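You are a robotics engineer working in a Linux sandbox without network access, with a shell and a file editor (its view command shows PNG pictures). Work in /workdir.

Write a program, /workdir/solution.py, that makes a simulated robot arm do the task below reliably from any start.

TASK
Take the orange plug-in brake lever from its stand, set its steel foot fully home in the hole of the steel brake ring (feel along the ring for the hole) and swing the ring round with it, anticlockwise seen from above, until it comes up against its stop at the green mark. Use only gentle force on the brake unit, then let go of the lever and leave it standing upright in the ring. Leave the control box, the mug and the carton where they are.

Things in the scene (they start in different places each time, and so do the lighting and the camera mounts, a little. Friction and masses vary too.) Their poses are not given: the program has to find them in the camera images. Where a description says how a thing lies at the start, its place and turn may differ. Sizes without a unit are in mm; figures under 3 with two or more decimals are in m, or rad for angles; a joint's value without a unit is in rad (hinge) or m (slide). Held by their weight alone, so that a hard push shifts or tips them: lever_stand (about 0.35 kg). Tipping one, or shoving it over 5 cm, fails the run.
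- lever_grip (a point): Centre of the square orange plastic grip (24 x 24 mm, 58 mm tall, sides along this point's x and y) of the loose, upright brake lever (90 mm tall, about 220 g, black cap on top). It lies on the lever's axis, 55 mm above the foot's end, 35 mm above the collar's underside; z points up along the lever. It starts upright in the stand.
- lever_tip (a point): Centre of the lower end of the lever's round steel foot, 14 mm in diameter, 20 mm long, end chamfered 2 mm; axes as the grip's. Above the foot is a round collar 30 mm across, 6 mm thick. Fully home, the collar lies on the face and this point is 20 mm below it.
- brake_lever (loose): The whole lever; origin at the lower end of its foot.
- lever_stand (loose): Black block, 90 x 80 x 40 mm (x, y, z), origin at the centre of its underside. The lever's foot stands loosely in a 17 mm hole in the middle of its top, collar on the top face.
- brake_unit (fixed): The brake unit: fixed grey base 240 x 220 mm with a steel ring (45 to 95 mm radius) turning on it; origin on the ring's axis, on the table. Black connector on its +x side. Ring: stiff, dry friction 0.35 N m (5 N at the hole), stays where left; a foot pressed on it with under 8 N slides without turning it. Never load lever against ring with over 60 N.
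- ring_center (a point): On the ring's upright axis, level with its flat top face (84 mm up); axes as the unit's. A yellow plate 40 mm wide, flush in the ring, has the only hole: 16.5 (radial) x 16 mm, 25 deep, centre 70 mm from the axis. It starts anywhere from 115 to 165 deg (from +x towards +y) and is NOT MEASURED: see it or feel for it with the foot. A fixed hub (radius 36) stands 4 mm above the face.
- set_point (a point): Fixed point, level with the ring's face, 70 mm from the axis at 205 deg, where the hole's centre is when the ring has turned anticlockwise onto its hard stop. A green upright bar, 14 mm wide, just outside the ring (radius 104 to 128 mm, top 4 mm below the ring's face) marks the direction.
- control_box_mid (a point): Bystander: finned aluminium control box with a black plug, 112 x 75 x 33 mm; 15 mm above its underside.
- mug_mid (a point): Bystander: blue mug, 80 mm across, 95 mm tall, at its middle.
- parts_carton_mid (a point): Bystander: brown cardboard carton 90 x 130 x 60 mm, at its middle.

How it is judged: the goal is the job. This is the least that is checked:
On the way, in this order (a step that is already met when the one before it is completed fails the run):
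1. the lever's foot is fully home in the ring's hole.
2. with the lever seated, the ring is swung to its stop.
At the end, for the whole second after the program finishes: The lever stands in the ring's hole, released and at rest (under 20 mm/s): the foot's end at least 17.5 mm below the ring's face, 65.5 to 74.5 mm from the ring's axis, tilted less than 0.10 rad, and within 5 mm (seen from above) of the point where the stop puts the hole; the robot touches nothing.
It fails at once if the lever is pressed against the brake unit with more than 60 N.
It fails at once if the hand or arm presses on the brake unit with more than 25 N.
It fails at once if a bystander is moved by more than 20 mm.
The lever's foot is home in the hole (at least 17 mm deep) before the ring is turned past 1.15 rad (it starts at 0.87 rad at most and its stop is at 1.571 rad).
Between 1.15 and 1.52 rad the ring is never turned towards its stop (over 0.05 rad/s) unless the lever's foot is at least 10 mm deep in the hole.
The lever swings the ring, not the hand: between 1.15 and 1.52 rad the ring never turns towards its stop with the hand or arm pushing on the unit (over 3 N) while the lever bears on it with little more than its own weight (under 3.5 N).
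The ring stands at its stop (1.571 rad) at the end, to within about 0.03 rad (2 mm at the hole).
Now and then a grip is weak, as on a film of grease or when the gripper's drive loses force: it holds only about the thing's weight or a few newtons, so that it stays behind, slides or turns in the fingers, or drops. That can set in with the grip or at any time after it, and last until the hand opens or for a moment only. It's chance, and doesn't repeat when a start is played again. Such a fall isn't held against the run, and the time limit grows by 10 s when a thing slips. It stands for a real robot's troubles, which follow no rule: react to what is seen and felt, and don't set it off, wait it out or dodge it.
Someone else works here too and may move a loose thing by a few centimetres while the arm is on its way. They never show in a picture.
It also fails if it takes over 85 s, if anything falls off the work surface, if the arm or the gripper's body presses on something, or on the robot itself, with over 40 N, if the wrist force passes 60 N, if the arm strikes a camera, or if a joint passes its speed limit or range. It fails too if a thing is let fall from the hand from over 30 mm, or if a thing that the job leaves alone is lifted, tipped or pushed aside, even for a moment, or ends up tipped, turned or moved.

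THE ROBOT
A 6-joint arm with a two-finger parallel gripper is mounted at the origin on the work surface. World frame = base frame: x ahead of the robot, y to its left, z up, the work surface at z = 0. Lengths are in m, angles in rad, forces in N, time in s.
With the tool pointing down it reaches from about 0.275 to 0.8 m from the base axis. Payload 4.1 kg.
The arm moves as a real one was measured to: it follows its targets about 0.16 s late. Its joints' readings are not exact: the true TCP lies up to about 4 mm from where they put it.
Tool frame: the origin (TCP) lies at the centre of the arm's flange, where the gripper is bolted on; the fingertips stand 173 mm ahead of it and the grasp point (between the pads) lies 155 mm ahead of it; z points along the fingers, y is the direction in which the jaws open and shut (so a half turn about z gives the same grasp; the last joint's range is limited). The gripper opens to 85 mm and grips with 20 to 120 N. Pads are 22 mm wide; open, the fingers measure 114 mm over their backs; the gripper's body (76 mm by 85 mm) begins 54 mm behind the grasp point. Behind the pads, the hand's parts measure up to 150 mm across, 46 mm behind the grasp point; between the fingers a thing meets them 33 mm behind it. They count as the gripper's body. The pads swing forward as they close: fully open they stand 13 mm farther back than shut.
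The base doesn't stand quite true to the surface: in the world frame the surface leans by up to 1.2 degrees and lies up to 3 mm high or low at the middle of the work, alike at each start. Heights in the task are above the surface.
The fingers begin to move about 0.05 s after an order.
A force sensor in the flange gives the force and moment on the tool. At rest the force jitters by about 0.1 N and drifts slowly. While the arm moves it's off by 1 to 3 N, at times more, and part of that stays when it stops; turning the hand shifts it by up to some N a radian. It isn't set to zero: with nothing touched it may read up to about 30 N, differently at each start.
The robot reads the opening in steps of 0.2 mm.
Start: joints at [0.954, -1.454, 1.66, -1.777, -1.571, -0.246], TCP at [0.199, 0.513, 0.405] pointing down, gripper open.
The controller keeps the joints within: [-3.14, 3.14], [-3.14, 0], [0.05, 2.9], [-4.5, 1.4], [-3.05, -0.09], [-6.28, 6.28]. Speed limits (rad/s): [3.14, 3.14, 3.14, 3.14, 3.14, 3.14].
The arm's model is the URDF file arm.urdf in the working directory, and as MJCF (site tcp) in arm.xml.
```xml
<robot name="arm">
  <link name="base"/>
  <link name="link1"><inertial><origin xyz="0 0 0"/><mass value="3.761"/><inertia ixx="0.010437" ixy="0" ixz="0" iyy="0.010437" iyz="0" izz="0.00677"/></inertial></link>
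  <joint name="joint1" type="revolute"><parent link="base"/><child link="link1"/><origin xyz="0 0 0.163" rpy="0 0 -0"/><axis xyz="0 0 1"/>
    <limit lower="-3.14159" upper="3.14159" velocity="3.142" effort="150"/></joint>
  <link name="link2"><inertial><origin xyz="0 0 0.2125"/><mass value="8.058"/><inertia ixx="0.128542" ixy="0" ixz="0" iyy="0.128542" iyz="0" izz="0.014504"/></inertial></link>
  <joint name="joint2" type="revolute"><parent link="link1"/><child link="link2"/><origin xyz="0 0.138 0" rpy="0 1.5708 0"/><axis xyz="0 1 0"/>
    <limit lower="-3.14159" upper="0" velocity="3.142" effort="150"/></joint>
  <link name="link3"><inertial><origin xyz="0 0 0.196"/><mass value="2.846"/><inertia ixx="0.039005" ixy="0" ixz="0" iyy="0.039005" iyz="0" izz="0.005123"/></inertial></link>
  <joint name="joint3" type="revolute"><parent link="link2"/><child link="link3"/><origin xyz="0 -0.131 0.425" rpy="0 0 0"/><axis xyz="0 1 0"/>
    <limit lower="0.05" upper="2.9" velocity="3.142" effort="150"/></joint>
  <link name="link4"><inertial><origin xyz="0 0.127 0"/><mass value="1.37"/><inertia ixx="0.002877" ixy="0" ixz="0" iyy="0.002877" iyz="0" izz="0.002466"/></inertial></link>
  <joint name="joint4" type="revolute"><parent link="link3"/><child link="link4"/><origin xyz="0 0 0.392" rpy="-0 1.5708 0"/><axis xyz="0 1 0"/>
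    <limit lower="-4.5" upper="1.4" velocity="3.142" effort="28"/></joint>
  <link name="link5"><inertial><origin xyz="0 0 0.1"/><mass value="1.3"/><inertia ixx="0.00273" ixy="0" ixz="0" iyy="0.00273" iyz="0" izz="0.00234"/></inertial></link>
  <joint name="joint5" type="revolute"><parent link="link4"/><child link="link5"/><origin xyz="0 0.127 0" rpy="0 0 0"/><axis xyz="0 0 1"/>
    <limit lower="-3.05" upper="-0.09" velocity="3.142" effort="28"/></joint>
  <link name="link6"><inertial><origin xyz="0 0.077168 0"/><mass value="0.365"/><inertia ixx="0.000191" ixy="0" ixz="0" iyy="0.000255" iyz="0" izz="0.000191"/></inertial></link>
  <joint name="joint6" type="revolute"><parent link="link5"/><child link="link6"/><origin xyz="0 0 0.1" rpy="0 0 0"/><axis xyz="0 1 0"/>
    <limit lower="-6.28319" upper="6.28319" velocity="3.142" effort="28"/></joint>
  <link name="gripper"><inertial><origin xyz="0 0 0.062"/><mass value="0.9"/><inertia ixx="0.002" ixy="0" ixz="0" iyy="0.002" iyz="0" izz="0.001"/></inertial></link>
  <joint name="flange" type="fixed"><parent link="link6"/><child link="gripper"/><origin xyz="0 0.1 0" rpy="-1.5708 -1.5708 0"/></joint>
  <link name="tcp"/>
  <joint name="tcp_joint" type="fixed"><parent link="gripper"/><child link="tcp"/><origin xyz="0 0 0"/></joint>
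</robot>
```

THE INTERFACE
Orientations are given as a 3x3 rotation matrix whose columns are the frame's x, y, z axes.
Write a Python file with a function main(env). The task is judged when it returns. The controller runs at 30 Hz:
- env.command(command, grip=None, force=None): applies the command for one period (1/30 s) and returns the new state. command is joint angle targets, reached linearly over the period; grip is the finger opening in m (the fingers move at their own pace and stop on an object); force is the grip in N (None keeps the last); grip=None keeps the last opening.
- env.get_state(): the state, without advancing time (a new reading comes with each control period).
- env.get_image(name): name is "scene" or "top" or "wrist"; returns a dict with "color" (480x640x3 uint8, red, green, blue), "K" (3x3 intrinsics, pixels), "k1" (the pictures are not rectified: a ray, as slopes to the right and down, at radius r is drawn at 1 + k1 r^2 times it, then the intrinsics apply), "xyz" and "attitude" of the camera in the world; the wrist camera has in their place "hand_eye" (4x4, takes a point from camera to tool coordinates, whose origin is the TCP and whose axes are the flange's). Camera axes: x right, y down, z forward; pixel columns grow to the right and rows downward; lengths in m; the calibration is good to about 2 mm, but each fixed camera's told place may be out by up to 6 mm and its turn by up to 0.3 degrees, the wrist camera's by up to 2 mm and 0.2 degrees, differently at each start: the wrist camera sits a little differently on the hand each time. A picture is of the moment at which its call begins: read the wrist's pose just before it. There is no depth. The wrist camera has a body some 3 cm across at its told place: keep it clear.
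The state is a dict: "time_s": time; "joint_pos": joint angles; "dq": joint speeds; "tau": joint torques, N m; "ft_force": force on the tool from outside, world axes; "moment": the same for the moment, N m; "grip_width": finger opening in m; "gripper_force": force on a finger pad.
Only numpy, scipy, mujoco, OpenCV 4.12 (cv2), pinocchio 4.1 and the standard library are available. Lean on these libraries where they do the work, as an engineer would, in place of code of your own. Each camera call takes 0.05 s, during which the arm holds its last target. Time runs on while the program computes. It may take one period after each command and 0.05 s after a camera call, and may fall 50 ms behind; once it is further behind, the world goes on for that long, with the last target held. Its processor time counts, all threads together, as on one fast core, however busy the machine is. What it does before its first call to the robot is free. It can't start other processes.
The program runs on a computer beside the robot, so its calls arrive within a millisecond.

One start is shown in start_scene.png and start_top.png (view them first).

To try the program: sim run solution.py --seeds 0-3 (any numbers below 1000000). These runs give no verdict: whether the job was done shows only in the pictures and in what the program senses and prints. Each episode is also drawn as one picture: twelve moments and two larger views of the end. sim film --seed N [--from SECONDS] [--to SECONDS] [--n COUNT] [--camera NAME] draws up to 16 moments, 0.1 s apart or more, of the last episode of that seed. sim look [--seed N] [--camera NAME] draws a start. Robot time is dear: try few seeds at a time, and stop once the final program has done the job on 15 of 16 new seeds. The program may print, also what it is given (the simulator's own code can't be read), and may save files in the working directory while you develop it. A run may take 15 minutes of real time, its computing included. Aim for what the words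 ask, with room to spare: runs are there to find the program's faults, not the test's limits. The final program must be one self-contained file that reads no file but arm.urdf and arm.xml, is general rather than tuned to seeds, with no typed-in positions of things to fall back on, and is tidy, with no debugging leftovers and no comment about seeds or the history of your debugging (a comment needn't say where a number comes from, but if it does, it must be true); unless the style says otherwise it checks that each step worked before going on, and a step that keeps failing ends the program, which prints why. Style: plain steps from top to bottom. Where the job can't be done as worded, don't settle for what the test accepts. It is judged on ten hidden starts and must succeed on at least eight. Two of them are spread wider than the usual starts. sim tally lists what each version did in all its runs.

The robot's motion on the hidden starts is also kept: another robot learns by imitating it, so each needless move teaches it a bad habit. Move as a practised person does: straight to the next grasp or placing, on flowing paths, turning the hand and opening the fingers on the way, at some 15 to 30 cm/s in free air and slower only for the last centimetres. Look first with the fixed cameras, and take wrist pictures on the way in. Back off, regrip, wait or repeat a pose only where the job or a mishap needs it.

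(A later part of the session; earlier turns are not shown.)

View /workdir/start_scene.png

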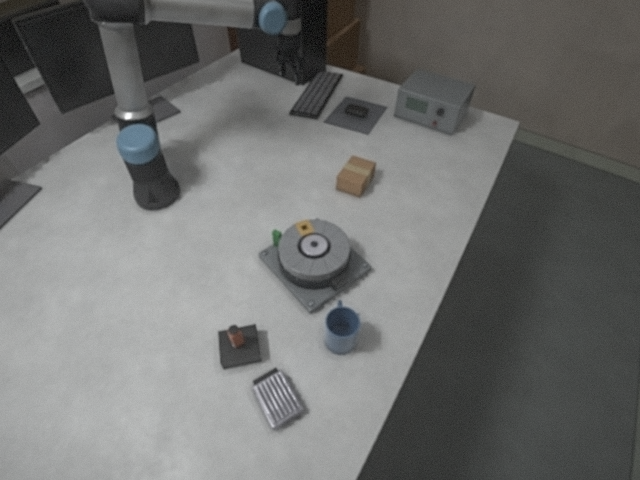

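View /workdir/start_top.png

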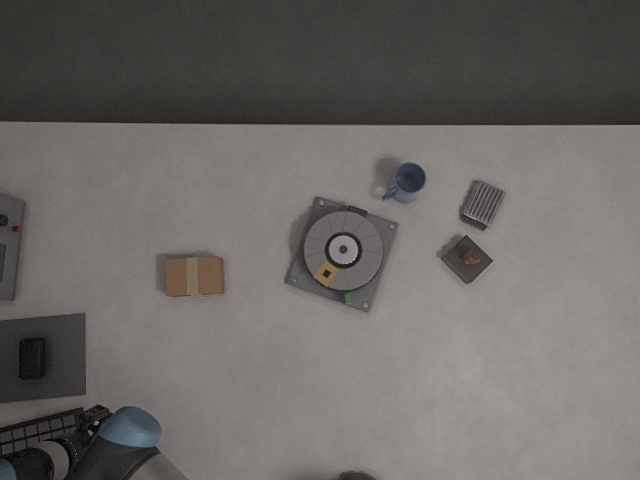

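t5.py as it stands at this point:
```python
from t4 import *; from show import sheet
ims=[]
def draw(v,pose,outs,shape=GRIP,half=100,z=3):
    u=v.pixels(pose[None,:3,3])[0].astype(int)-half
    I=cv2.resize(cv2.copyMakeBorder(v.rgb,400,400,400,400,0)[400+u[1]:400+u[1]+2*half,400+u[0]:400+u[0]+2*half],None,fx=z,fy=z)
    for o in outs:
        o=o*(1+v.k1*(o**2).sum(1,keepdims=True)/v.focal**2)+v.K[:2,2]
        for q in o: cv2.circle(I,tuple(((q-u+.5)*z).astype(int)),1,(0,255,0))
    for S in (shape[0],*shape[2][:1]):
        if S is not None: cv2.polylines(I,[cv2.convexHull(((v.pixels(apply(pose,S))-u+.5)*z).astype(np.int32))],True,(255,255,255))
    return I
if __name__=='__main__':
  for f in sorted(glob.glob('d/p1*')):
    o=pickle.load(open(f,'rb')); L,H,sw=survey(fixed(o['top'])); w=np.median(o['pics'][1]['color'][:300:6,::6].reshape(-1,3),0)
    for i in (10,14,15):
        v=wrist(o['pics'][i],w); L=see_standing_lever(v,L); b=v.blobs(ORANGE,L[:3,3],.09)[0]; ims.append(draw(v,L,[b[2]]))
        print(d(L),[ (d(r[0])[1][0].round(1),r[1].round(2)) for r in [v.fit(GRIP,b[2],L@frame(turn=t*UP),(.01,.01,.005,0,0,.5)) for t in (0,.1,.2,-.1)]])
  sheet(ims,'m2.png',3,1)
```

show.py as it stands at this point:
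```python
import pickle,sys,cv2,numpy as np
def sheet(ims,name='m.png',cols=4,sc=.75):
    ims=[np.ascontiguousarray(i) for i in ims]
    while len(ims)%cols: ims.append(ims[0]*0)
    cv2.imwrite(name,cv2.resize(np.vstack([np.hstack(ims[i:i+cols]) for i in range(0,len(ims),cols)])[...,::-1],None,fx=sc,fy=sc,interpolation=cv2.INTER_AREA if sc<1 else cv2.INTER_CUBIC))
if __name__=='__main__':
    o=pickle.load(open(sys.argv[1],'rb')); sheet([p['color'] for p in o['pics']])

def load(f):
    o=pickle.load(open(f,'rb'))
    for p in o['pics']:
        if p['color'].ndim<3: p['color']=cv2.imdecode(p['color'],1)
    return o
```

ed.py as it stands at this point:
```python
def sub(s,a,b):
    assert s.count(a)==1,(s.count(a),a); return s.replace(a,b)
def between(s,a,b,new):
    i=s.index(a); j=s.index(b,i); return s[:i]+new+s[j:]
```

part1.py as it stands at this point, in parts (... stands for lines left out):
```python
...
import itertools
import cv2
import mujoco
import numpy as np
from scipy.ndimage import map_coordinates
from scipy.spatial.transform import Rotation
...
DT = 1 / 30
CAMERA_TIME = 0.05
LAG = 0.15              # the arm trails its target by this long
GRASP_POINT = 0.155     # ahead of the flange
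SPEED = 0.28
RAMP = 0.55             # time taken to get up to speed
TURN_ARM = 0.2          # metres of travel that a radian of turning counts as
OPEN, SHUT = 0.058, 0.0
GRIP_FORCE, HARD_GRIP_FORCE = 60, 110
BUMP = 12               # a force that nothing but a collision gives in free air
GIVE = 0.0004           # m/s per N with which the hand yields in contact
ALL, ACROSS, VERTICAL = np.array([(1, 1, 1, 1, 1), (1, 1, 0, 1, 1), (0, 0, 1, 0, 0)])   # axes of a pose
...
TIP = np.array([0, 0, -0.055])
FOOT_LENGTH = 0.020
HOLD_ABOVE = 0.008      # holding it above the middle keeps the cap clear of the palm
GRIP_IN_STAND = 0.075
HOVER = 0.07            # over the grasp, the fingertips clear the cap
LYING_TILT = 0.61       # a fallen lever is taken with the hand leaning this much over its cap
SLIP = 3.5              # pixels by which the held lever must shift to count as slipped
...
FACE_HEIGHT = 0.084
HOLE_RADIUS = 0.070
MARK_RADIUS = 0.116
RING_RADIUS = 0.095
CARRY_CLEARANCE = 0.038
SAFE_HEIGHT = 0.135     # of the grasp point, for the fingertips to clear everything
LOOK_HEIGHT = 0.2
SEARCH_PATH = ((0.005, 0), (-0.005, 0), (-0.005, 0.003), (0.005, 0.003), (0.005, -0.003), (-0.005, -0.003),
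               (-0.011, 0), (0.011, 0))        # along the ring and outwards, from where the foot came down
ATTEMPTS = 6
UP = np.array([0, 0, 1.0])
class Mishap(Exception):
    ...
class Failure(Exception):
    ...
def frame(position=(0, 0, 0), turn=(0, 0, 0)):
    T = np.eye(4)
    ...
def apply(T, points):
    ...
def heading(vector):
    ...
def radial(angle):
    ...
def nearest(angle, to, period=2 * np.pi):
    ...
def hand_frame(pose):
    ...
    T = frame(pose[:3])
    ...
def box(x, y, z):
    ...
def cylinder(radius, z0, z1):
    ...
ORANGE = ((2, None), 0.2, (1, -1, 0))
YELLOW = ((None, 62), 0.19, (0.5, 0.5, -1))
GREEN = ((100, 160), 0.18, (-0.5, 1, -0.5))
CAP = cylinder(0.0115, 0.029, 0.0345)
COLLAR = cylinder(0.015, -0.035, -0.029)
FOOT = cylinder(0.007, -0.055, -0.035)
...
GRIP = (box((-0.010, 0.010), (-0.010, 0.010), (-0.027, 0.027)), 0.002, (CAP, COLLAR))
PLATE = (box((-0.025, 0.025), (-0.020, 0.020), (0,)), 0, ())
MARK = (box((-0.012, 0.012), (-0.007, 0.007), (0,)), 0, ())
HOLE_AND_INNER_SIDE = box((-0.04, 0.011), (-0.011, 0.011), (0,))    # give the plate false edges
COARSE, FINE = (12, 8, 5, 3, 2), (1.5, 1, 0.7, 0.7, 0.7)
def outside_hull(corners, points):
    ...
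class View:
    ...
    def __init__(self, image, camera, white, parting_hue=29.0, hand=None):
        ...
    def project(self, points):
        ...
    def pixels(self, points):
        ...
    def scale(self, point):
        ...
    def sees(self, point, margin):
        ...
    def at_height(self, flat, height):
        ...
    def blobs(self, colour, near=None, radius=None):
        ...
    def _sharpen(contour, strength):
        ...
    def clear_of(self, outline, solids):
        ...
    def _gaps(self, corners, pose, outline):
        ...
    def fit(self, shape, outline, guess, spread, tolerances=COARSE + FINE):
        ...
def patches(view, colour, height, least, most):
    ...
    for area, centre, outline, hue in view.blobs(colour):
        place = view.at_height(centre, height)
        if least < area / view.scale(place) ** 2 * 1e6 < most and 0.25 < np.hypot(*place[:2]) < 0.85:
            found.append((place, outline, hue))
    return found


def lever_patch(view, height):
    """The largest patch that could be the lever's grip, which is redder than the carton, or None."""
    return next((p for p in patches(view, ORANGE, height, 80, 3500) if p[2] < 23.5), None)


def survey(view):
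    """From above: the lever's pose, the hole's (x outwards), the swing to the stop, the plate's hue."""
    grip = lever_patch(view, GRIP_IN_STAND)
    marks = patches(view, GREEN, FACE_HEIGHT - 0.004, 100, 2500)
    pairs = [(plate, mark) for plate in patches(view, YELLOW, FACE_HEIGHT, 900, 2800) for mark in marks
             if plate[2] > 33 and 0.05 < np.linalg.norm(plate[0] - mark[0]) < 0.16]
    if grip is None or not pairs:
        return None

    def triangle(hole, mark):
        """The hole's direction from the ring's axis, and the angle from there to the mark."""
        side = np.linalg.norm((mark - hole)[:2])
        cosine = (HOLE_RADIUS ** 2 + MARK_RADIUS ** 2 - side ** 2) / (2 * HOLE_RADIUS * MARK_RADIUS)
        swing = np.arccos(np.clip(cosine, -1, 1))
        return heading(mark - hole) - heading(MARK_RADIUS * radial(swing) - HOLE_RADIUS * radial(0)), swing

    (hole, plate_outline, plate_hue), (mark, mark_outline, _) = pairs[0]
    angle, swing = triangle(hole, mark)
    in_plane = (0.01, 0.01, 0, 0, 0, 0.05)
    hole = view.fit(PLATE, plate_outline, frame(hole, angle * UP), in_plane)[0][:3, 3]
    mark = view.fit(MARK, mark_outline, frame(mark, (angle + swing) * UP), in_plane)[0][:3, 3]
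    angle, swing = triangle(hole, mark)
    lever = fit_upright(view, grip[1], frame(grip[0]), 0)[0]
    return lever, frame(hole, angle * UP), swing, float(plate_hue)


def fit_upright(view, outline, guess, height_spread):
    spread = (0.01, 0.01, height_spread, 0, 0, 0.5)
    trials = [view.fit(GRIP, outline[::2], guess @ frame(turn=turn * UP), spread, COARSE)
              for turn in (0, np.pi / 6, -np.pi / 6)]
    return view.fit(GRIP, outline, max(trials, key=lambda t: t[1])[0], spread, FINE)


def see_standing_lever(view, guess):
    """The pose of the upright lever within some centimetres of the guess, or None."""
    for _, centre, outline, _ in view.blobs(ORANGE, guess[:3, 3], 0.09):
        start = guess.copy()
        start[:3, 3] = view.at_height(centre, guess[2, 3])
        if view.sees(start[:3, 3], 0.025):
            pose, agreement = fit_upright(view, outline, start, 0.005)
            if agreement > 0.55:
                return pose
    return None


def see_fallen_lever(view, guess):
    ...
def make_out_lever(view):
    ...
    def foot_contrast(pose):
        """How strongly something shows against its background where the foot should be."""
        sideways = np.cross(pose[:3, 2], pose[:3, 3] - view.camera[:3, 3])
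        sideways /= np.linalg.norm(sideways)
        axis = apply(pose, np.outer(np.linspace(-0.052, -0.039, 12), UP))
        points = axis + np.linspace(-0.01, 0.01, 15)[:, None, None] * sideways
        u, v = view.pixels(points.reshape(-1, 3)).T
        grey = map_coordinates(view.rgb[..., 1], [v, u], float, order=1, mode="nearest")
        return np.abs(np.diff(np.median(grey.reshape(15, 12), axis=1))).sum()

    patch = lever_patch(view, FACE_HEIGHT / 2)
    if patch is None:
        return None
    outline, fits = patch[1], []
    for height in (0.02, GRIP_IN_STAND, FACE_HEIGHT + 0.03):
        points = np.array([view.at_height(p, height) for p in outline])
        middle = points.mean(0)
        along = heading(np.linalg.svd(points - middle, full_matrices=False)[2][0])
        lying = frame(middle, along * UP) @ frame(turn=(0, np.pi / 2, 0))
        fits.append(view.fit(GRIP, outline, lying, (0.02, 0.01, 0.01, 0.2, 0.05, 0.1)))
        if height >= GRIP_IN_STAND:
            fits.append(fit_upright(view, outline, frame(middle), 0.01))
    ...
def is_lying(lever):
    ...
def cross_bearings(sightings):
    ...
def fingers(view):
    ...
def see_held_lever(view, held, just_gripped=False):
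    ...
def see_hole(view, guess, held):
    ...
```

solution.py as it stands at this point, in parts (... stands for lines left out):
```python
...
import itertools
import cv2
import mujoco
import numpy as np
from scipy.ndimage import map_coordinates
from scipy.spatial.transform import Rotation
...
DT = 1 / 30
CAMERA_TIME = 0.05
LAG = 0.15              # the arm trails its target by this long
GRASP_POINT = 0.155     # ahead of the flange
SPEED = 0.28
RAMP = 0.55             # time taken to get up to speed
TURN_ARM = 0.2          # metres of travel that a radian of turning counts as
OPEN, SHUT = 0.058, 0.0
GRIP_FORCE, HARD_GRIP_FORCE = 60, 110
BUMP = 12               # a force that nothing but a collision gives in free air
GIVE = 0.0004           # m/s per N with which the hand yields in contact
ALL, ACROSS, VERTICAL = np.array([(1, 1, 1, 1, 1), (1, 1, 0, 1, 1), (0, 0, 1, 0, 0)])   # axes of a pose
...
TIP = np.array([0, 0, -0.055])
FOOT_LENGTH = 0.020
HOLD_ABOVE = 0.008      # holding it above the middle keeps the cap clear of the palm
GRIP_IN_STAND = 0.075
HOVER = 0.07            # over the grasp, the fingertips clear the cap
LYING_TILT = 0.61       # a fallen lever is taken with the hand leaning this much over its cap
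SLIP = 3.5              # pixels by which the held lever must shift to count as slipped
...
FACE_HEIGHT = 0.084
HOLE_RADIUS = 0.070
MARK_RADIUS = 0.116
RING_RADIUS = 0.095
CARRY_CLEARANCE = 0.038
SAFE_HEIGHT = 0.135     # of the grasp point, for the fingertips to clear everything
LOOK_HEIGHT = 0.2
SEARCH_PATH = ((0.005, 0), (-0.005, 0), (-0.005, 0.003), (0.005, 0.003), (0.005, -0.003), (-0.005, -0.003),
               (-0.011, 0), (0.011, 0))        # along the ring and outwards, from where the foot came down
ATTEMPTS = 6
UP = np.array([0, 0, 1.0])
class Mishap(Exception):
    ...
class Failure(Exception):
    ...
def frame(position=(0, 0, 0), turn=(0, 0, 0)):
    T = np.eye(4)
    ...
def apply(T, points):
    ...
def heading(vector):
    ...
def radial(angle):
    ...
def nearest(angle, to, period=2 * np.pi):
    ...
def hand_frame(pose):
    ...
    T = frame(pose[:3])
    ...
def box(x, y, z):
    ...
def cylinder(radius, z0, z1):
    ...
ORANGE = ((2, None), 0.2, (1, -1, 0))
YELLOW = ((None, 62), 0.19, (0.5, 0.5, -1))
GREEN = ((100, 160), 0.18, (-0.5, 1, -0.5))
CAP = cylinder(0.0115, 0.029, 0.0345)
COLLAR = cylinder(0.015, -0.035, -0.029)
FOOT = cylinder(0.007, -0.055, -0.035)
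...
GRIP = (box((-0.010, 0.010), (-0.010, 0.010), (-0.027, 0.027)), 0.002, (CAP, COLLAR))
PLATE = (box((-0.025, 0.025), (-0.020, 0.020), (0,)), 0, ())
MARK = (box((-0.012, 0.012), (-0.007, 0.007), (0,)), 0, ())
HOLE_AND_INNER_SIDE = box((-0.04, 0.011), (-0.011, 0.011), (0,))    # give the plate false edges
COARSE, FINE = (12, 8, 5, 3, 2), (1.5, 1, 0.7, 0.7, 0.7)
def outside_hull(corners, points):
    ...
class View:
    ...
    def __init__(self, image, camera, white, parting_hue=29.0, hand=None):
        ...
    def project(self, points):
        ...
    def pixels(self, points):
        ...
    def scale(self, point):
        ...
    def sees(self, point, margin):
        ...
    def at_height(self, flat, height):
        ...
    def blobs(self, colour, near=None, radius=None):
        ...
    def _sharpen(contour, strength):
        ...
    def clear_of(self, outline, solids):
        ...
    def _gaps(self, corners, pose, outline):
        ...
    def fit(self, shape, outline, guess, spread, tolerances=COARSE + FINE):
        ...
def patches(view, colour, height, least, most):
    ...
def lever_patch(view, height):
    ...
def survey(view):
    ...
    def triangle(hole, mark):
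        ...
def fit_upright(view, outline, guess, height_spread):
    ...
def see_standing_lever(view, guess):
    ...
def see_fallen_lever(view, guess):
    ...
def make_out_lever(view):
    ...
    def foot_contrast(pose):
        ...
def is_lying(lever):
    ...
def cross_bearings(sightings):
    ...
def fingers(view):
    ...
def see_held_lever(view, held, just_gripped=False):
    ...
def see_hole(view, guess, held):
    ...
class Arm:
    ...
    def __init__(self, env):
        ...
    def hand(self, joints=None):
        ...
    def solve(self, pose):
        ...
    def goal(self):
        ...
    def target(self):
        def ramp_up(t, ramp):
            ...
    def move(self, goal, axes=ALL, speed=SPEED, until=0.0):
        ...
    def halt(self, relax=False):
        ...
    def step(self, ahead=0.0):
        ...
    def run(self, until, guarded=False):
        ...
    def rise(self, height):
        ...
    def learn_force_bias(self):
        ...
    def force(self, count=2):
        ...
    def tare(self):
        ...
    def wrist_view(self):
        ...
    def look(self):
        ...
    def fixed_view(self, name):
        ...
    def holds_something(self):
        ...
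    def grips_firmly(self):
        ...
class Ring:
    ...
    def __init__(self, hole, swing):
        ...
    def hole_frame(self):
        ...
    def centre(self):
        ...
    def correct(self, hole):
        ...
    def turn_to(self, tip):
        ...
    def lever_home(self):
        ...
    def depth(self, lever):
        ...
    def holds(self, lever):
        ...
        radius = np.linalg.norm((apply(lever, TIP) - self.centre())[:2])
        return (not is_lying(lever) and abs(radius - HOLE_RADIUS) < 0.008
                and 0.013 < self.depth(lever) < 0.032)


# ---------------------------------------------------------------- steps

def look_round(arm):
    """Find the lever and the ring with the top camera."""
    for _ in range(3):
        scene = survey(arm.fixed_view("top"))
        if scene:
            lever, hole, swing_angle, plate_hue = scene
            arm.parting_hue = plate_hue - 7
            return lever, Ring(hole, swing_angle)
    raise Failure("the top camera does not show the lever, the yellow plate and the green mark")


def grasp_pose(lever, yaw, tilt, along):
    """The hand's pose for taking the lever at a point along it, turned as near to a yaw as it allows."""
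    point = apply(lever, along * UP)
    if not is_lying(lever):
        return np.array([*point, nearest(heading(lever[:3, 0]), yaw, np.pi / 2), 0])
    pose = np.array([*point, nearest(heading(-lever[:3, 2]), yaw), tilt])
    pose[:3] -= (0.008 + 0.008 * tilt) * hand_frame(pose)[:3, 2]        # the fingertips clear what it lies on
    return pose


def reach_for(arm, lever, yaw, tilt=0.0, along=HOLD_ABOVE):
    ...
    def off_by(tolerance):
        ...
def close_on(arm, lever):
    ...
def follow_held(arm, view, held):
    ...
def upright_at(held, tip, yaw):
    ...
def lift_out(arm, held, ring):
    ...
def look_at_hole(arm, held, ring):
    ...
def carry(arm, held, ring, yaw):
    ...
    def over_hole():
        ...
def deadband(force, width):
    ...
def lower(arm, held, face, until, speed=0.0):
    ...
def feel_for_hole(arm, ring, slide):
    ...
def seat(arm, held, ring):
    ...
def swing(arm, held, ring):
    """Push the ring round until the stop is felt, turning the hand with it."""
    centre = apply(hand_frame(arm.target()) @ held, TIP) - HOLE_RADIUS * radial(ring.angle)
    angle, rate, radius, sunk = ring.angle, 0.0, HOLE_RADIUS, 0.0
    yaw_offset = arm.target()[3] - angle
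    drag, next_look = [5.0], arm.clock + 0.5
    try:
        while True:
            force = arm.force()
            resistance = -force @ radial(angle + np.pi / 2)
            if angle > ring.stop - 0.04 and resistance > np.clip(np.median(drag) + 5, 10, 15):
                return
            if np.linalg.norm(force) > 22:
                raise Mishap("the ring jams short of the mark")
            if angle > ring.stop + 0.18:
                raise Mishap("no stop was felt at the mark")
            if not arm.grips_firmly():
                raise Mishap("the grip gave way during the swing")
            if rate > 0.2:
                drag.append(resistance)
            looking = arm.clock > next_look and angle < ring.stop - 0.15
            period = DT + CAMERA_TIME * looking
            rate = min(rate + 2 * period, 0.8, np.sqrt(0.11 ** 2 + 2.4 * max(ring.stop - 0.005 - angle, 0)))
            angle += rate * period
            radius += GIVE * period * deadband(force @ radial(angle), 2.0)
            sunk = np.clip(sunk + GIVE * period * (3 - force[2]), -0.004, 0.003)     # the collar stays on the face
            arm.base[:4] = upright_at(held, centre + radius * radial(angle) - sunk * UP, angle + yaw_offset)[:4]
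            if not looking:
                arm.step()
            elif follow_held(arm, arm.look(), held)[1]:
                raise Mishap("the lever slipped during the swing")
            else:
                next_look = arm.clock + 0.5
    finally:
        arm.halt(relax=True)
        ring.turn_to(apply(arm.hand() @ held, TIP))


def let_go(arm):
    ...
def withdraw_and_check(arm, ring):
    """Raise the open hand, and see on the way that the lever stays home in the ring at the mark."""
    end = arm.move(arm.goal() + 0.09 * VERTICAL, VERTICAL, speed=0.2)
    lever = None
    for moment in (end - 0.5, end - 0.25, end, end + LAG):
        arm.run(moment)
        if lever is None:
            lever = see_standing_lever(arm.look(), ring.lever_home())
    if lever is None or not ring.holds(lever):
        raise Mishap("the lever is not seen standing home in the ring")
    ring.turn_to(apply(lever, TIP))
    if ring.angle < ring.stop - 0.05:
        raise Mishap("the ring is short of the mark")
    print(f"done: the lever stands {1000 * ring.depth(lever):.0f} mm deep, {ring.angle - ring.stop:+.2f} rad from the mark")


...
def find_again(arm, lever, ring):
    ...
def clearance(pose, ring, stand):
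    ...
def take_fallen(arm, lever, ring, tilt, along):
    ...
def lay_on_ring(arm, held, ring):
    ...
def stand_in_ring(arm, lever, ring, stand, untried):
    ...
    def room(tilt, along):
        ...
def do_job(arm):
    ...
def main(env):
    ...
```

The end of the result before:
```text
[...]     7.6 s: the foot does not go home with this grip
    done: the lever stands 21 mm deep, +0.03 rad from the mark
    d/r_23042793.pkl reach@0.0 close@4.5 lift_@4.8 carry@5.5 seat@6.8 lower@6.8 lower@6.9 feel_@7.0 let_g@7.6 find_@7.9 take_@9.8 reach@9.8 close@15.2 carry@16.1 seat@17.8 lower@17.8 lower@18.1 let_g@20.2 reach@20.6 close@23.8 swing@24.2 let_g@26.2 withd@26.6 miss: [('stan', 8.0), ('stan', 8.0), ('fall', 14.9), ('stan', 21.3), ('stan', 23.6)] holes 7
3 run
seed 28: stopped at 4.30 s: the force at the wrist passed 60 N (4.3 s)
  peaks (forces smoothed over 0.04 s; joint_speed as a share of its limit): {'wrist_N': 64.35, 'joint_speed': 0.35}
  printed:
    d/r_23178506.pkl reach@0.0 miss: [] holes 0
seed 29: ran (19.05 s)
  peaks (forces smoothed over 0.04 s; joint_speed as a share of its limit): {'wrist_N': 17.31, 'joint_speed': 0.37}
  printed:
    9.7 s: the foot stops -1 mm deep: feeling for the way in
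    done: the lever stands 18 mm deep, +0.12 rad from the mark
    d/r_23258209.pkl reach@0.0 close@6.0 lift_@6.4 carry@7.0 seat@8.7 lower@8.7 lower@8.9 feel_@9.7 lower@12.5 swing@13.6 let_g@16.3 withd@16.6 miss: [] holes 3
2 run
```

```bash
cd /workdir; cat > t11.py <<'E'
from t5 import *; from show import load; import sys, lib
for f in sys.argv[1:]:
    o=load(f); P=o['pics']; L,H,sw,ph=survey(fixed(P[1])); ev=o['ev']
    tc=[e[0] for e in ev if e[1]=='close_on']; Hs=[e[2] for e in ev if e[1]=='see_hole' and e[2] is not None]
    if not tc or not Hs: continue
    S=[e for e in ev if e[1]=='see_standing_lever' and e[2] is not None and e[0]<=tc[0]]
    out='%s lever top-wrist %s first-last %s hole %s dyaw %.0f'%(f[-12:-4],((L-S[-1][2])[:2,3]*1000).round(0),((S[0][2]-S[-1][2])[:2,3]*1000).round(0),((H-Hs[-1])[:2,3]*1000).round(0),(np.degrees(heading(L[:3,0])-heading(S[-1][2][:3,0]))+45)%90-45)
    ts=[e[0] for e in ev if e[1]=='swing']
    if ts:
        tl=[e[0] for e in ev if e[1]=='let_go'][-1]; lg=[s for q,s in o['log'] if ts[-1]<s['time_s']<=tl+1e-6]
        p=np.array([lib.fk(s['joint_pos'])[0] for s in lg]); v=np.linalg.norm(np.diff(p[:,:2],axis=0),axis=1)*30000; tv=(p[-10]-p[-14]);tv[2]=0;tv/=np.linalg.norm(tv)
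        R=-np.array([s['ft_force'] for s in lg])@tv; R=(R[1:]+R[:-1])/2; out+=' v %s noise %.1f'%(v[-6:].round(0),np.ptp(R[-22:-7]))
    print(out)
E
python3 t11.py d/r_2[123]*
```

```text
21019432 lever top-wrist [6. 2.] first-last [ 1. -2.] hole [4. 1.] dyaw 6 v [8. 6. 5. 5. 5. 5.] noise 0.9
21213679 lever top-wrist [5. 2.] first-last [ 0. -1.] hole [2. 2.] dyaw 2 v [8. 7. 7. 5. 5. 5.] noise 0.8
21215344 lever top-wrist [-6. 16.] first-last [ 0. -1.] hole [-6. -1.] dyaw -15 v [8. 8. 7. 5. 5. 5.] noise 1.0
21218770 lever top-wrist [-2.  3.] first-last [ 1. -2.] hole [-5.  3.] dyaw 7 v [8. 8. 6. 5. 5. 5.] noise 0.7
21219323 lever top-wrist [-6.  3.] first-last [ 2. -1.] hole [-7.  1.] dyaw -16 v [8. 7. 5. 4. 5. 4.] noise 0.9
21306655 lever top-wrist [-1. -1.] first-last [ 0. -0.] hole [-5. -2.] dyaw -1 v [8. 6. 6. 5. 5. 5.] noise 0.7
21336252 lever top-wrist [-0. -4.] first-last [ 1. -3.] hole [-2. -2.] dyaw 3 v [8. 7. 5. 5. 5. 5.] noise 0.7
21443614 lever top-wrist [ 0. 21.] first-last [-0. -1.] hole [-3.  5.] dyaw -3 v [8. 8. 7. 5. 5. 5.] noise 1.3
21447479 lever top-wrist [-1.  0.] first-last [ 0. -1.] hole [-3. -1.] dyaw 1 v [8. 7. 4. 5. 5. 5.] noise 1.1
21468945 lever top-wrist [ 6. 20.] first-last [ 0. -1.] hole [3. 4.] dyaw 25 v [7. 6. 6. 5. 5. 5.] noise 1.2
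21472151 lever top-wrist [-5. -2.] first-last [ 4. -4.] hole [-8.  0.] dyaw 9 v [8. 8. 5. 5. 5. 5.] noise 0.8
21504927 lever top-wrist [ 1. 19.] first-last [ 0. -1.] hole [2. 5.] dyaw -5 v [8. 6. 5. 4. 5. 4.] noise 0.7
21508098 lever top-wrist [-3.  8.] first-last [ 0. -1.] hole [-5.  6.] dyaw 1 v [8. 8. 6. 5. 5. 4.] noise 0.6
21539487 lever top-wrist [-4. -5.] first-last [ 1. -1.] hole [-6. -5.] dyaw -6 v [8. 7. 5. 5. 5. 5.] noise 1.0
21554518 lever top-wrist [-1. 18.] first-last [3. 0.] hole [-6.  2.] dyaw -33 v [8. 6. 5. 5. 5. 5.] noise 1.0
21567784 lever top-wrist [-12.  20.] first-last [-0. -1.] hole [-11.   7.] dyaw -29 v [8. 7. 7. 5. 5. 5.] noise 1.3
21599890 lever top-wrist [1. 7.] first-last [1. 0.] hole [-1.  2.] dyaw 2 v [8. 7. 5. 5. 5. 5.] noise 1.9
21625609 lever top-wrist [ 7. 26.] first-last [-0. -4.] hole [-0.  4.] dyaw 3 v [7. 6. 5. 5. 5. 5.] noise 1.3
21640823 lever top-wrist [ 2. 14.] first-last [ 0. -1.] hole [-4. -4.] dyaw 7 v [8. 7. 5. 5. 5. 5.] noise 1.2
22041689 lever top-wrist [-10.   9.] first-last [-0. -2.] hole [-3.  0.] dyaw 28 v [8. 8. 6. 5. 5. 5.] noise 0.9
22314716 lever top-wrist [-2. -0.] first-last [-0. -1.] hole [-5. -0.] dyaw -2 v [8. 6. 6. 6. 7. 6.] noise 0.9
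22358510 lever top-wrist [-7.  9.] first-last [-1. -0.] hole [-10.  10.] dyaw -5
22571956 lever top-wrist [ 5. -2.] first-last [-1. -0.] hole [ 2. -0.] dyaw 8
22574527 lever top-wrist [ 0. 14.] first-last [0. 1.] hole [-9.  0.] dyaw 29
22634755 lever top-wrist [-10.   2.] first-last [5. 1.] hole [-11.  -1.] dyaw 2 v [8. 8. 8. 5. 5. 5.] noise 0.4
22900513 lever top-wrist [-7.  9.] first-last [-1. -0.] hole [-10.   9.] dyaw -5 v [9. 8. 7. 5. 5. 5.] noise 1.5
22987110 lever top-wrist [ 0. 14.] first-last [0. 1.] hole [-9.  0.] dyaw 29 v [8. 8. 6. 5. 5. 5.] noise 0.9
23042793 lever top-wrist [ 5. -2.] first-last [-1. -0.] hole [3. 1.] dyaw 8 v [9. 7. 5. 5. 5. 4.] noise 1.3
23144788 lever top-wrist [-10.   2.] first-last [5. 1.] hole [-10.   1.] dyaw 2 v [8. 8. 7. 5. 5. 5.] noise 0.7
23258209 lever top-wrist [1. 3.] first-last [ 25. -19.] hole [-4. -4.] dyaw -3 v [8. 8. 6. 5. 5. 5.] noise 0.9
```

```bash
cd /workdir; cat > t12.py <<'E'
from t5 import *; from show import load; import sys, lib
ims=[]
for f in ['21215344','21443614','21468945','21504927','21554518','21567784','21625609','21640823','22574527','22041689','21447479','21218770']:
    o=load('d/r_%s.pkl'%f); P=o['pics']; v=fixed(P[1]); L,H,sw,ph=survey(v); g=lever_patch(v,.075)
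    ims.append(draw(v,L,[g[1]],half=20,z=8))
sheet(ims,'m2.png',6,1)
E
python3 t12.py
```

View /workdir/m2.png

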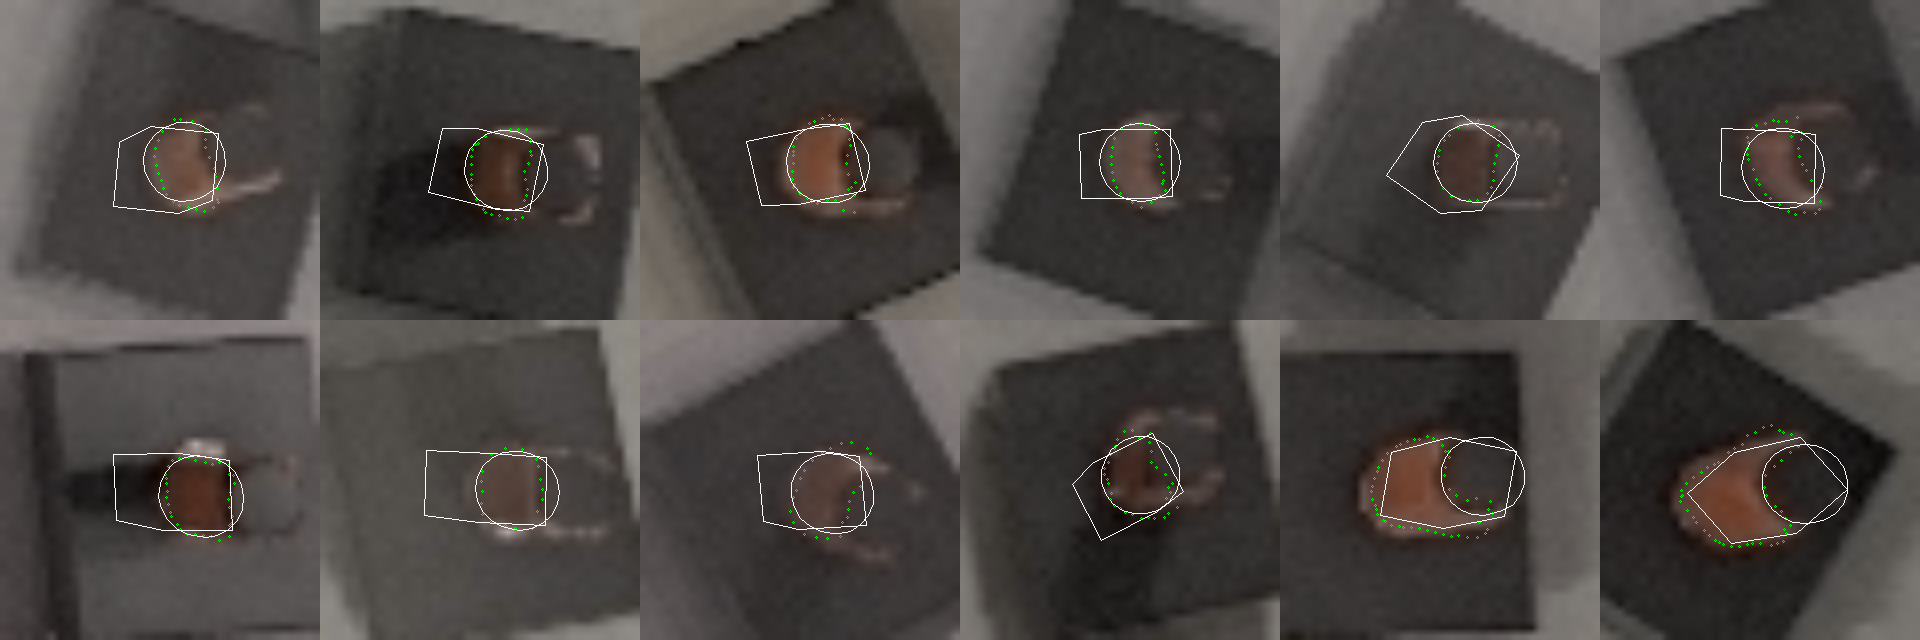

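```bash
cd /workdir; mkdir -p L; time (for s in $(seq 100 147); do for c in top scene; do f=$(sim look --seed $s --camera $c | awk '{print $2}'); mv $f L/${c}_$s.png; done; done)
cat > t13.py <<'E'
from t5 import *
o=pickle.load(open(sorted(glob.glob('d/start*'))[0],'rb')); ims=[]
for s in range(100,148):
    out='%d'%s
    for c in ('top','scene'):
        v=fixed(dict(o[c],color=cv2.imread(f'L/{c}_{s}.png')[...,::-1].copy()))
        g=lever_patch(v,.075); 
        def desc(col,h,a,b): return [(tuple((p[0][:2]*100).round().astype(int).tolist()),round(cv2.contourArea(p[1].astype(np.float32))),round(p[2])) for p in patches(v,col,h,a,b)]
        out+=' |%s L %s'%(c,[x for x in desc(ORANGE,.075,80,3500) if x[2]<26])
        if c=='top': out+=' Y %s G %s'%(desc(YELLOW,.084,900,2800),desc(GREEN,.08,100,2500))+(' NOSURVEY' if survey(v) is None else '')
    print(out)
E
python3 t13.py
```

```text
100 |top L [((62, -29), 113, 16)] Y [((58, 5), 346, 40)] G [((52, -1), 60, 134)] |scene L [((62, -32), 167, 17)]
101 |top L [((45, -17), 94, 14)] Y [((62, 6), 359, 44)] G [((58, -2), 62, 136)] |scene L [((44, -16), 160, 16)]
102 |top L [((55, -18), 60, 15)] Y [((61, 11), 338, 41)] G [((56, 4), 60, 129)] |scene L [((54, -23), 186, 18)]
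103 |top L [((48, -21), 79, 19)] Y [((47, 11), 355, 40), ((50, 36), 130, 30)] G [((44, -1), 58, 132)] |scene L [((47, -24), 187, 19)]
104 |top L [((61, -12), 113, 18)] Y [((49, 21), 358, 44)] G [((43, 16), 61, 128)] |scene L [((58, -13), 180, 19)]
105 |top L [((48, -21), 129, 17)] Y [((54, 22), 357, 43)] G [((48, 12), 61, 128)] |scene L [((49, -20), 165, 14)]
106 |top L [((56, -14), 59, 12)] Y [((53, 22), 337, 37), ((47, 39), 425, 32)] G [((45, 11), 61, 137)] |scene L [((56, -14), 136, 14)]
107 |top L [((56, -33), 127, 17)] Y [((44, 3), 344, 37)] G [((41, -6), 60, 130)] |scene L [((55, -35), 142, 18)]
108 |top L [((54, -30), 87, 18)] Y [((45, 10), 374, 41)] G [((37, 0), 64, 136)] |scene L [((56, -30), 213, 17)]
109 |top L [((46, -22), 75, 17)] Y [((47, 18), 361, 47)] G [((42, 11), 57, 136)] |scene L [((46, -24), 166, 17)]
110 |top L [((42, -29), 79, 19)] Y [((50, 11), 354, 39)] G [((44, 1), 61, 128)] |scene L [((45, -30), 195, 19)]
111 |top L [((54, -15), 67, 13)] Y [((47, 15), 347, 42)] G [((44, 8), 56, 134)] |scene L [((54, -17), 148, 15)]
112 |top L [((50, -17), 93, 19)] Y [((52, 9), 357, 48)] G [((42, 1), 64, 130)] |scene L [((47, -16), 168, 19)]
113 |top L [((63, -13), 60, 15)] Y [((58, 13), 338, 42)] G [((52, 2), 57, 134)] |scene L [((64, -13), 160, 16)]
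114 |top L [((63, -9), 79, 16)] Y [((66, 17), 350, 41)] G [((61, 5), 65, 130)] |scene L [((62, -10), 133, 16)]
115 |top L [((59, -32), 129, 15)] Y [((45, 16), 366, 45)] G [((43, 8), 58, 132)] |scene L [((58, -33), 163, 15)]
116 |top L [((59, -13), 57, 14)] Y [((62, 25), 352, 41)] G [((58, 11), 59, 133)] |scene L [((57, -15), 146, 16)]
117 |top L [((58, -26), 113, 22)] Y [((61, 0), 345, 47)] G [((53, -10), 69, 129)] |scene L [((59, -27), 152, 19)]
118 |top L [((59, -33), 133, 19)] Y [((54, 25), 343, 47)] G [((48, 17), 59, 134)] |scene L [((55, -31), 176, 17)]
119 |top L [((47, -34), 94, 17)] Y [((57, 3), 355, 40)] G [((51, -3), 58, 133)] |scene L [((46, -32), 159, 17)]
120 |top L [((51, -28), 83, 19)] Y [((57, 3), 342, 40)] G [((53, -5), 57, 133)] |scene L [((50, -30), 189, 18)]
121 |top L [((48, -17), 72, 15)] Y [((58, 5), 339, 41)] G [((53, -5), 63, 128)] |scene L [((50, -18), 151, 17)]
122 |top L [((67, -21), 91, 14)] Y [((54, 9), 340, 42)] G [((46, 0), 57, 133)] |scene L [((66, -20), 155, 16)]
123 |top L [((59, -9), 85, 12)] Y [((65, 18), 330, 40)] G [((56, 9), 60, 135)] |scene L [((61, -11), 149, 16)]
124 |top L [((47, -6), 55, 18)] Y [((53, 24), 347, 41)] G [((48, 13), 60, 129)] |scene L [((47, -3), 157, 18)]
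125 |top L [((60, -12), 68, 14)] Y [((61, 22), 343, 40), ((49, 39), 255, 33)] G [((53, 13), 58, 133)] |scene L [((59, -12), 137, 17)]
126 |top L [((58, -28), 119, 20)] Y [((55, 29), 336, 45)] G [((53, 18), 59, 128)] |scene L [((54, -29), 162, 19)]
127 |top L [((44, -27), 83, 19)] Y [((54, 16), 342, 39)] G [((52, 8), 58, 129)] |scene L [((48, -30), 161, 20)]
128 |top L [((47, -9), 81, 17)] Y [((45, 25), 349, 42)] G [((38, 15), 59, 133)] |scene L [((44, -9), 151, 17)]
129 |top L [((53, -23), 63, 15)] Y [((56, 17), 341, 41)] G [((54, 9), 57, 137)] |scene L [((53, -24), 192, 15)]
130 |top L [((47, -9), 60, 11)] Y [((60, 13), 328, 38)] G [((53, 4), 61, 136)] |scene L [((48, -10), 166, 14)]
131 |top L [((54, -29), 86, 19)] Y [((46, 17), 350, 39)] G [((40, 11), 57, 133)] |scene L [((55, -29), 182, 19)]
132 |top L [((54, -23), 115, 14)] Y [((48, 19), 363, 45)] G [((46, 10), 60, 136)] |scene L [((54, -24), 152, 15)]
133 |top L [((58, -14), 65, 15)] Y [((58, 16), 331, 39)] G [((54, 6), 57, 130)] |scene L [((61, -13), 137, 15)]
134 |top L [] Y [((47, 14), 353, 40)] G [((43, 3), 59, 132)] NOSURVEY |scene L [((53, -12), 172, 16)]
135 |top L [((51, -16), 107, 12)] Y [((52, 36), 484, 38), ((43, 12), 361, 39)] G [((42, 3), 58, 134)] |scene L [((53, 29), 247, 23), ((55, 36), 236, 24), ((53, -18), 137, 12)]
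136 |top L [((60, -17), 98, 20)] Y [((48, 12), 361, 41)] G [((43, 4), 55, 128)] |scene L [((58, -20), 124, 21)]
137 |top L [((46, -22), 72, 18)] Y [((68, 17), 328, 42)] G [((63, 6), 60, 132)] |scene L [((45, -22), 184, 18)]
138 |top L [((50, -23), 79, 14)] Y [((54, 27), 340, 40)] G [((50, 14), 57, 131)] |scene L [((50, -26), 186, 17)]
139 |top L [((48, -19), 119, 16)] Y [((57, 5), 338, 36)] G [((49, -2), 62, 132)] |scene L [((46, -20), 169, 19)]
140 |top L [((48, -8), 89, 14)] Y [((62, 21), 352, 49)] G [((56, 14), 60, 133)] |scene L [((50, -11), 150, 16)]
141 |top L [((40, -17), 68, 16)] Y [((53, 24), 350, 39)] G [((47, 17), 62, 135)] |scene L [((42, -19), 186, 19)]
142 |top L [((47, -9), 64, 19)] Y [((40, 16), 373, 42)] G [((39, 8), 61, 127)] |scene L [((49, -11), 150, 20)]
143 |top L [((66, -25), 86, 18)] Y [((50, 16), 364, 44)] G [((44, 4), 57, 133)] |scene L [((64, -23), 171, 20)]
144 |top L [((57, -14), 60, 19)] Y [((57, 13), 352, 44)] G [((50, 6), 56, 130)] |scene L [((59, -17), 157, 20)]
145 |top L [((55, -12), 58, 18)] Y [((52, 23), 354, 42)] G [((46, 16), 62, 133)] |scene L [((57, -13), 108, 18)]
146 |top L [((55, -33), 130, 19)] Y [((60, 12), 352, 41)] G [((54, 4), 61, 132)] |scene L [((55, -33), 159, 17)]
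147 |top L [((47, -29), 122, 20)] Y [((63, 11), 333, 45)] G [((57, 0), 62, 129)] |scene L [((49, -31), 191, 22)]

real	7m6.115s
user	0m10.286s
sys	0m4.070s
```

```bash
cd /workdir; python3 - <<'E'
from ed import *
s=open('part1.py').read()
s=between(s,"def lever_patch","def fit_upright",'''def lever_patch(view, height):
    """The largest of the reddest orange patches (the carton is yellower), or None."""
    found = patches(view, ORANGE, height, 150, 3500)
    return next((p for p in found if p[2] < min(26, min(q[2] for q in found) + 5)), None)


def spot_lever(view):
    """The pose of the lever in its stand, roughly, from a fixed camera, or None."""
    patch = lever_patch(view, GRIP_IN_STAND)
    if patch is None:
        return None
    near_side, outline, _ = patch
    axis = near_side + 0.01 * radial(heading(near_side - view.camera[:3, 3]))
    return fit_upright(view, outline, frame(axis), (0.003, 0.003, 0))[0]


def spot_ring(view):
    """From above: the hole's pose (x outwards), the swing to the stop and the plate's hue, or None."""
    def triangle(hole, mark):
        """The hole's direction from the ring's axis, and the angle from there to the mark."""
        side = np.linalg.norm((mark - hole)[:2])
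        cosine = (HOLE_RADIUS ** 2 + MARK_RADIUS ** 2 - side ** 2) / (2 * HOLE_RADIUS * MARK_RADIUS)
        swing = np.arccos(np.clip(cosine, -1, 1))
        return heading(mark - hole) - heading(MARK_RADIUS * radial(swing) - HOLE_RADIUS * radial(0)), swing

    best, most, in_plane = None, 0.5, (0.01, 0.01, 0, 0, 0, 0.05)
    for (hole, plate_outline, hue), (mark, mark_outline, _) in itertools.product(
            patches(view, YELLOW, FACE_HEIGHT, 900, 2800), patches(view, GREEN, FACE_HEIGHT - 0.004, 100, 2500)):
        if 0.05 < np.linalg.norm(hole - mark) < 0.16:
            angle, swing = triangle(hole, mark)
            plate, agreement = view.fit(PLATE, plate_outline, frame(hole, angle * UP), in_plane)
            bar, _ = view.fit(MARK, mark_outline, frame(mark, (angle + swing) * UP), in_plane)
            if agreement > most:
                angle, swing = triangle(plate[:3, 3], bar[:3, 3])
                best, most = (frame(plate[:3, 3], angle * UP), swing, float(hue)), agreement
    return best


''')
s=sub(s,'''def fit_upright(view, outline, guess, height_spread):
    spread = (0.01, 0.01, height_spread, 0, 0, 0.5)
''','''def fit_upright(view, outline, guess, place_spread):
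    """Fit the standing lever, whichever way it is turned."""
    spread = (*place_spread, 0, 0, 0.5)
''')
s=sub(s,"start, 0.005)","start, (0.01, 0.01, 0.005))")
s=sub(s,"frame(middle), 0.01)","frame(middle), (0.01, 0.01, 0.01))")
open('part1.py','w').write(s)
s=open('part2.py').read()
s=between(s,"def look_round","def grasp_pose",'''def look_round(arm):
    """Find the ring and the lever with the fixed cameras."""
    for _ in range(3):
        top = arm.fixed_view("top")
        unit, lever = spot_ring(top), spot_lever(top)
        if lever is None:
            lever = spot_lever(arm.fixed_view("scene"))
        if unit is not None and lever is not None:
            hole, swing_angle, plate_hue = unit
            arm.parting_hue = plate_hue - 7
            return lever, Ring(hole, swing_angle)
    raise Failure("the fixed cameras do not show " + ("the lever" if lever is None else "the ring's plate and mark"))


''')
s=sub(s,"""    centre = apply(hand_frame(arm.target()) @ held, TIP) - HOLE_RADIUS * radial(ring.angle)
""","""    ring.hole[:2] = apply(hand_frame(arm.target()) @ held, TIP)[:2]
    centre = apply(hand_frame(arm.target()) @ held, TIP) - HOLE_RADIUS * radial(ring.angle)
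""")
s=sub(s,"angle > ring.stop - 0.04 and","angle > ring.stop - 0.08 and")
s=sub(s,"ring.angle < ring.stop - 0.05:","ring.angle < ring.stop - 0.08:")
open('part2.py','w').write(s)
open('t4.py','a').write('''
def survey(v):
    u=spot_ring(v); return None if u is None else (spot_lever(v),*u)
''')
E
python3 t11.py d/r_2[123]* | cut -c1-85; cat > t14.py <<'E'
from t5 import *
o=pickle.load(open(sorted(glob.glob('d/start*'))[0],'rb'))
for s in range(100,148):
    V=[fixed(dict(o[c],color=cv2.imread(f'L/{c}_{s}.png')[...,::-1].copy())) for c in ('top','scene')]
    a,b=map(spot_lever,V); u=spot_ring(V[0]); print(s,None if a is None or b is None else int(np.linalg.norm((a-b)[:2,3])*1000),a is None,b is None,u and round(np.degrees(u[1])),end=' | ')
E
python3 t14.py
```

```text
21019432 lever top-wrist [6. 2.] first-last [ 1. -2.] hole [4. 1.] dyaw 6 v [8. 6. 5.
21213679 lever top-wrist [5. 2.] first-last [ 0. -1.] hole [2. 2.] dyaw 2 v [8. 7. 7.
21215344 lever top-wrist [-2.  0.] first-last [ 0. -1.] hole [-6. -1.] dyaw 0 v [8. 8
21218770 lever top-wrist [-2.  3.] first-last [ 1. -2.] hole [-5.  3.] dyaw 7 v [8. 8
21219323 lever top-wrist [-6.  3.] first-last [ 2. -1.] hole [-7.  1.] dyaw -17 v [8.
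21306655 lever top-wrist [-1. -1.] first-last [ 0. -0.] hole [-5. -2.] dyaw -0 v [8. 
21336252 lever top-wrist [-0. -4.] first-last [ 1. -3.] hole [-2. -2.] dyaw 3 v [8. 7
21443614 lever top-wrist [-1.  6.] first-last [-0. -1.] hole [-3.  5.] dyaw 13 v [8. 
21447479 lever top-wrist [-1.  0.] first-last [ 0. -1.] hole [-3. -1.] dyaw 1 v [8. 7
21468945 lever top-wrist [6. 5.] first-last [ 0. -1.] hole [3. 4.] dyaw 9 v [7. 6. 6.
21472151 lever top-wrist [-5. -2.] first-last [ 4. -4.] hole [-8.  0.] dyaw 9 v [8. 8
21504927 lever top-wrist [3. 5.] first-last [ 0. -1.] hole [2. 5.] dyaw 4 v [8. 6. 5.
21508098 lever top-wrist [-3.  7.] first-last [ 0. -1.] hole [-5.  6.] dyaw 4 v [8. 8
21539487 lever top-wrist [-4. -5.] first-last [ 1. -1.] hole [-6. -5.] dyaw -6 v [8. 
21554518 lever top-wrist [0. 2.] first-last [3. 0.] hole [-6.  2.] dyaw -1 v [8. 6. 5
21567784 lever top-wrist [-10.   8.] first-last [-0. -1.] hole [-11.   7.] dyaw -9 v 
21599890 lever top-wrist [1. 7.] first-last [1. 0.] hole [-1.  2.] dyaw 2 v [8. 7. 5.
21625609 lever top-wrist [4. 7.] first-last [-0. -4.] hole [-0.  4.] dyaw -4 v [7. 6.
21640823 lever top-wrist [ 1. -5.] first-last [ 0. -1.] hole [-4. -4.] dyaw 6 v [8. 7
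22041689 lever top-wrist [-3. -3.] first-last [-0. -2.] hole [-3.  0.] dyaw 22 v [8. 
22314716 lever top-wrist [-2. -1.] first-last [-0. -1.] hole [-5. -0.] dyaw -2 v [8. 
22358510 lever top-wrist [-7.  9.] first-last [-1. -0.] hole [-10.  10.] dyaw -5
22571956 lever top-wrist [ 5. -2.] first-last [-1. -0.] hole [ 2. -0.] dyaw 8
22574527 lever top-wrist [-4. -0.] first-last [0. 1.] hole [-9.  0.] dyaw -8
22634755 lever top-wrist [-10.   2.] first-last [5. 1.] hole [-11.  -1.] dyaw 1 v [8.
22900513 lever top-wrist [-7.  9.] first-last [-1. -0.] hole [-10.   9.] dyaw -5 v [9
22987110 lever top-wrist [-4. -0.] first-last [0. 1.] hole [-9.  0.] dyaw -8 v [8. 8.
23042793 lever top-wrist [ 5. -2.] first-last [-1. -0.] hole [3. 1.] dyaw 8 v [9. 7. 
23144788 lever top-wrist [-10.   2.] first-last [5. 1.] hole [-10.   1.] dyaw 1 v [8.
23258209 lever top-wrist [1. 3.] first-last [ 25. -19.] hole [-4. -4.] dyaw -3 v [8. 
100 24 False False 47 | 101 28 False False 49 | 102 30 False False 52 | 103 20 False False 80 | 104 27 False False 43 | 105 18 False False 75 | 106 16 False False 85 | 107 22 False False 52 | 108 23 False False 74 | 109 7 False False 47 | 110 27 False False 72 | 111 5 False False 44 | 112 40 False False 81 | 113 14 False False 80 | 114 17 False False 82 | 115 16 False False 48 | 116 28 False False 89 | 117 7 False False 86 | 118 51 False False 61 | 119 41 False False 41 | 120 8 False False 44 | 121 8 False False 65 | 122 31 False False 74 | 123 17 False False 81 | 124 41 False False 77 | 125 16 False False 71 | 126 37 False False 76 | 127 38 False False 43 | 128 40 False False 75 | 129 10 False False 49 | 130 10 False False 70 | 131 16 False False 49 | 132 6 False False 52 | 133 31 False False 60 | 134 None True False 74 | 135 13 False False 55 | 136 24 False False 61 | 137 25 False False 79 | 138 15 False False 89 | 139 15 False False 63 | 140 15 False False 54 | 141 10 False False 49 | 142 17 False False 44 | 143 33 False False 91 | 144 23 False False 59 | 145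 7 False False 50 | 146 6 False False 58 | 147 20 False False 76 |
```

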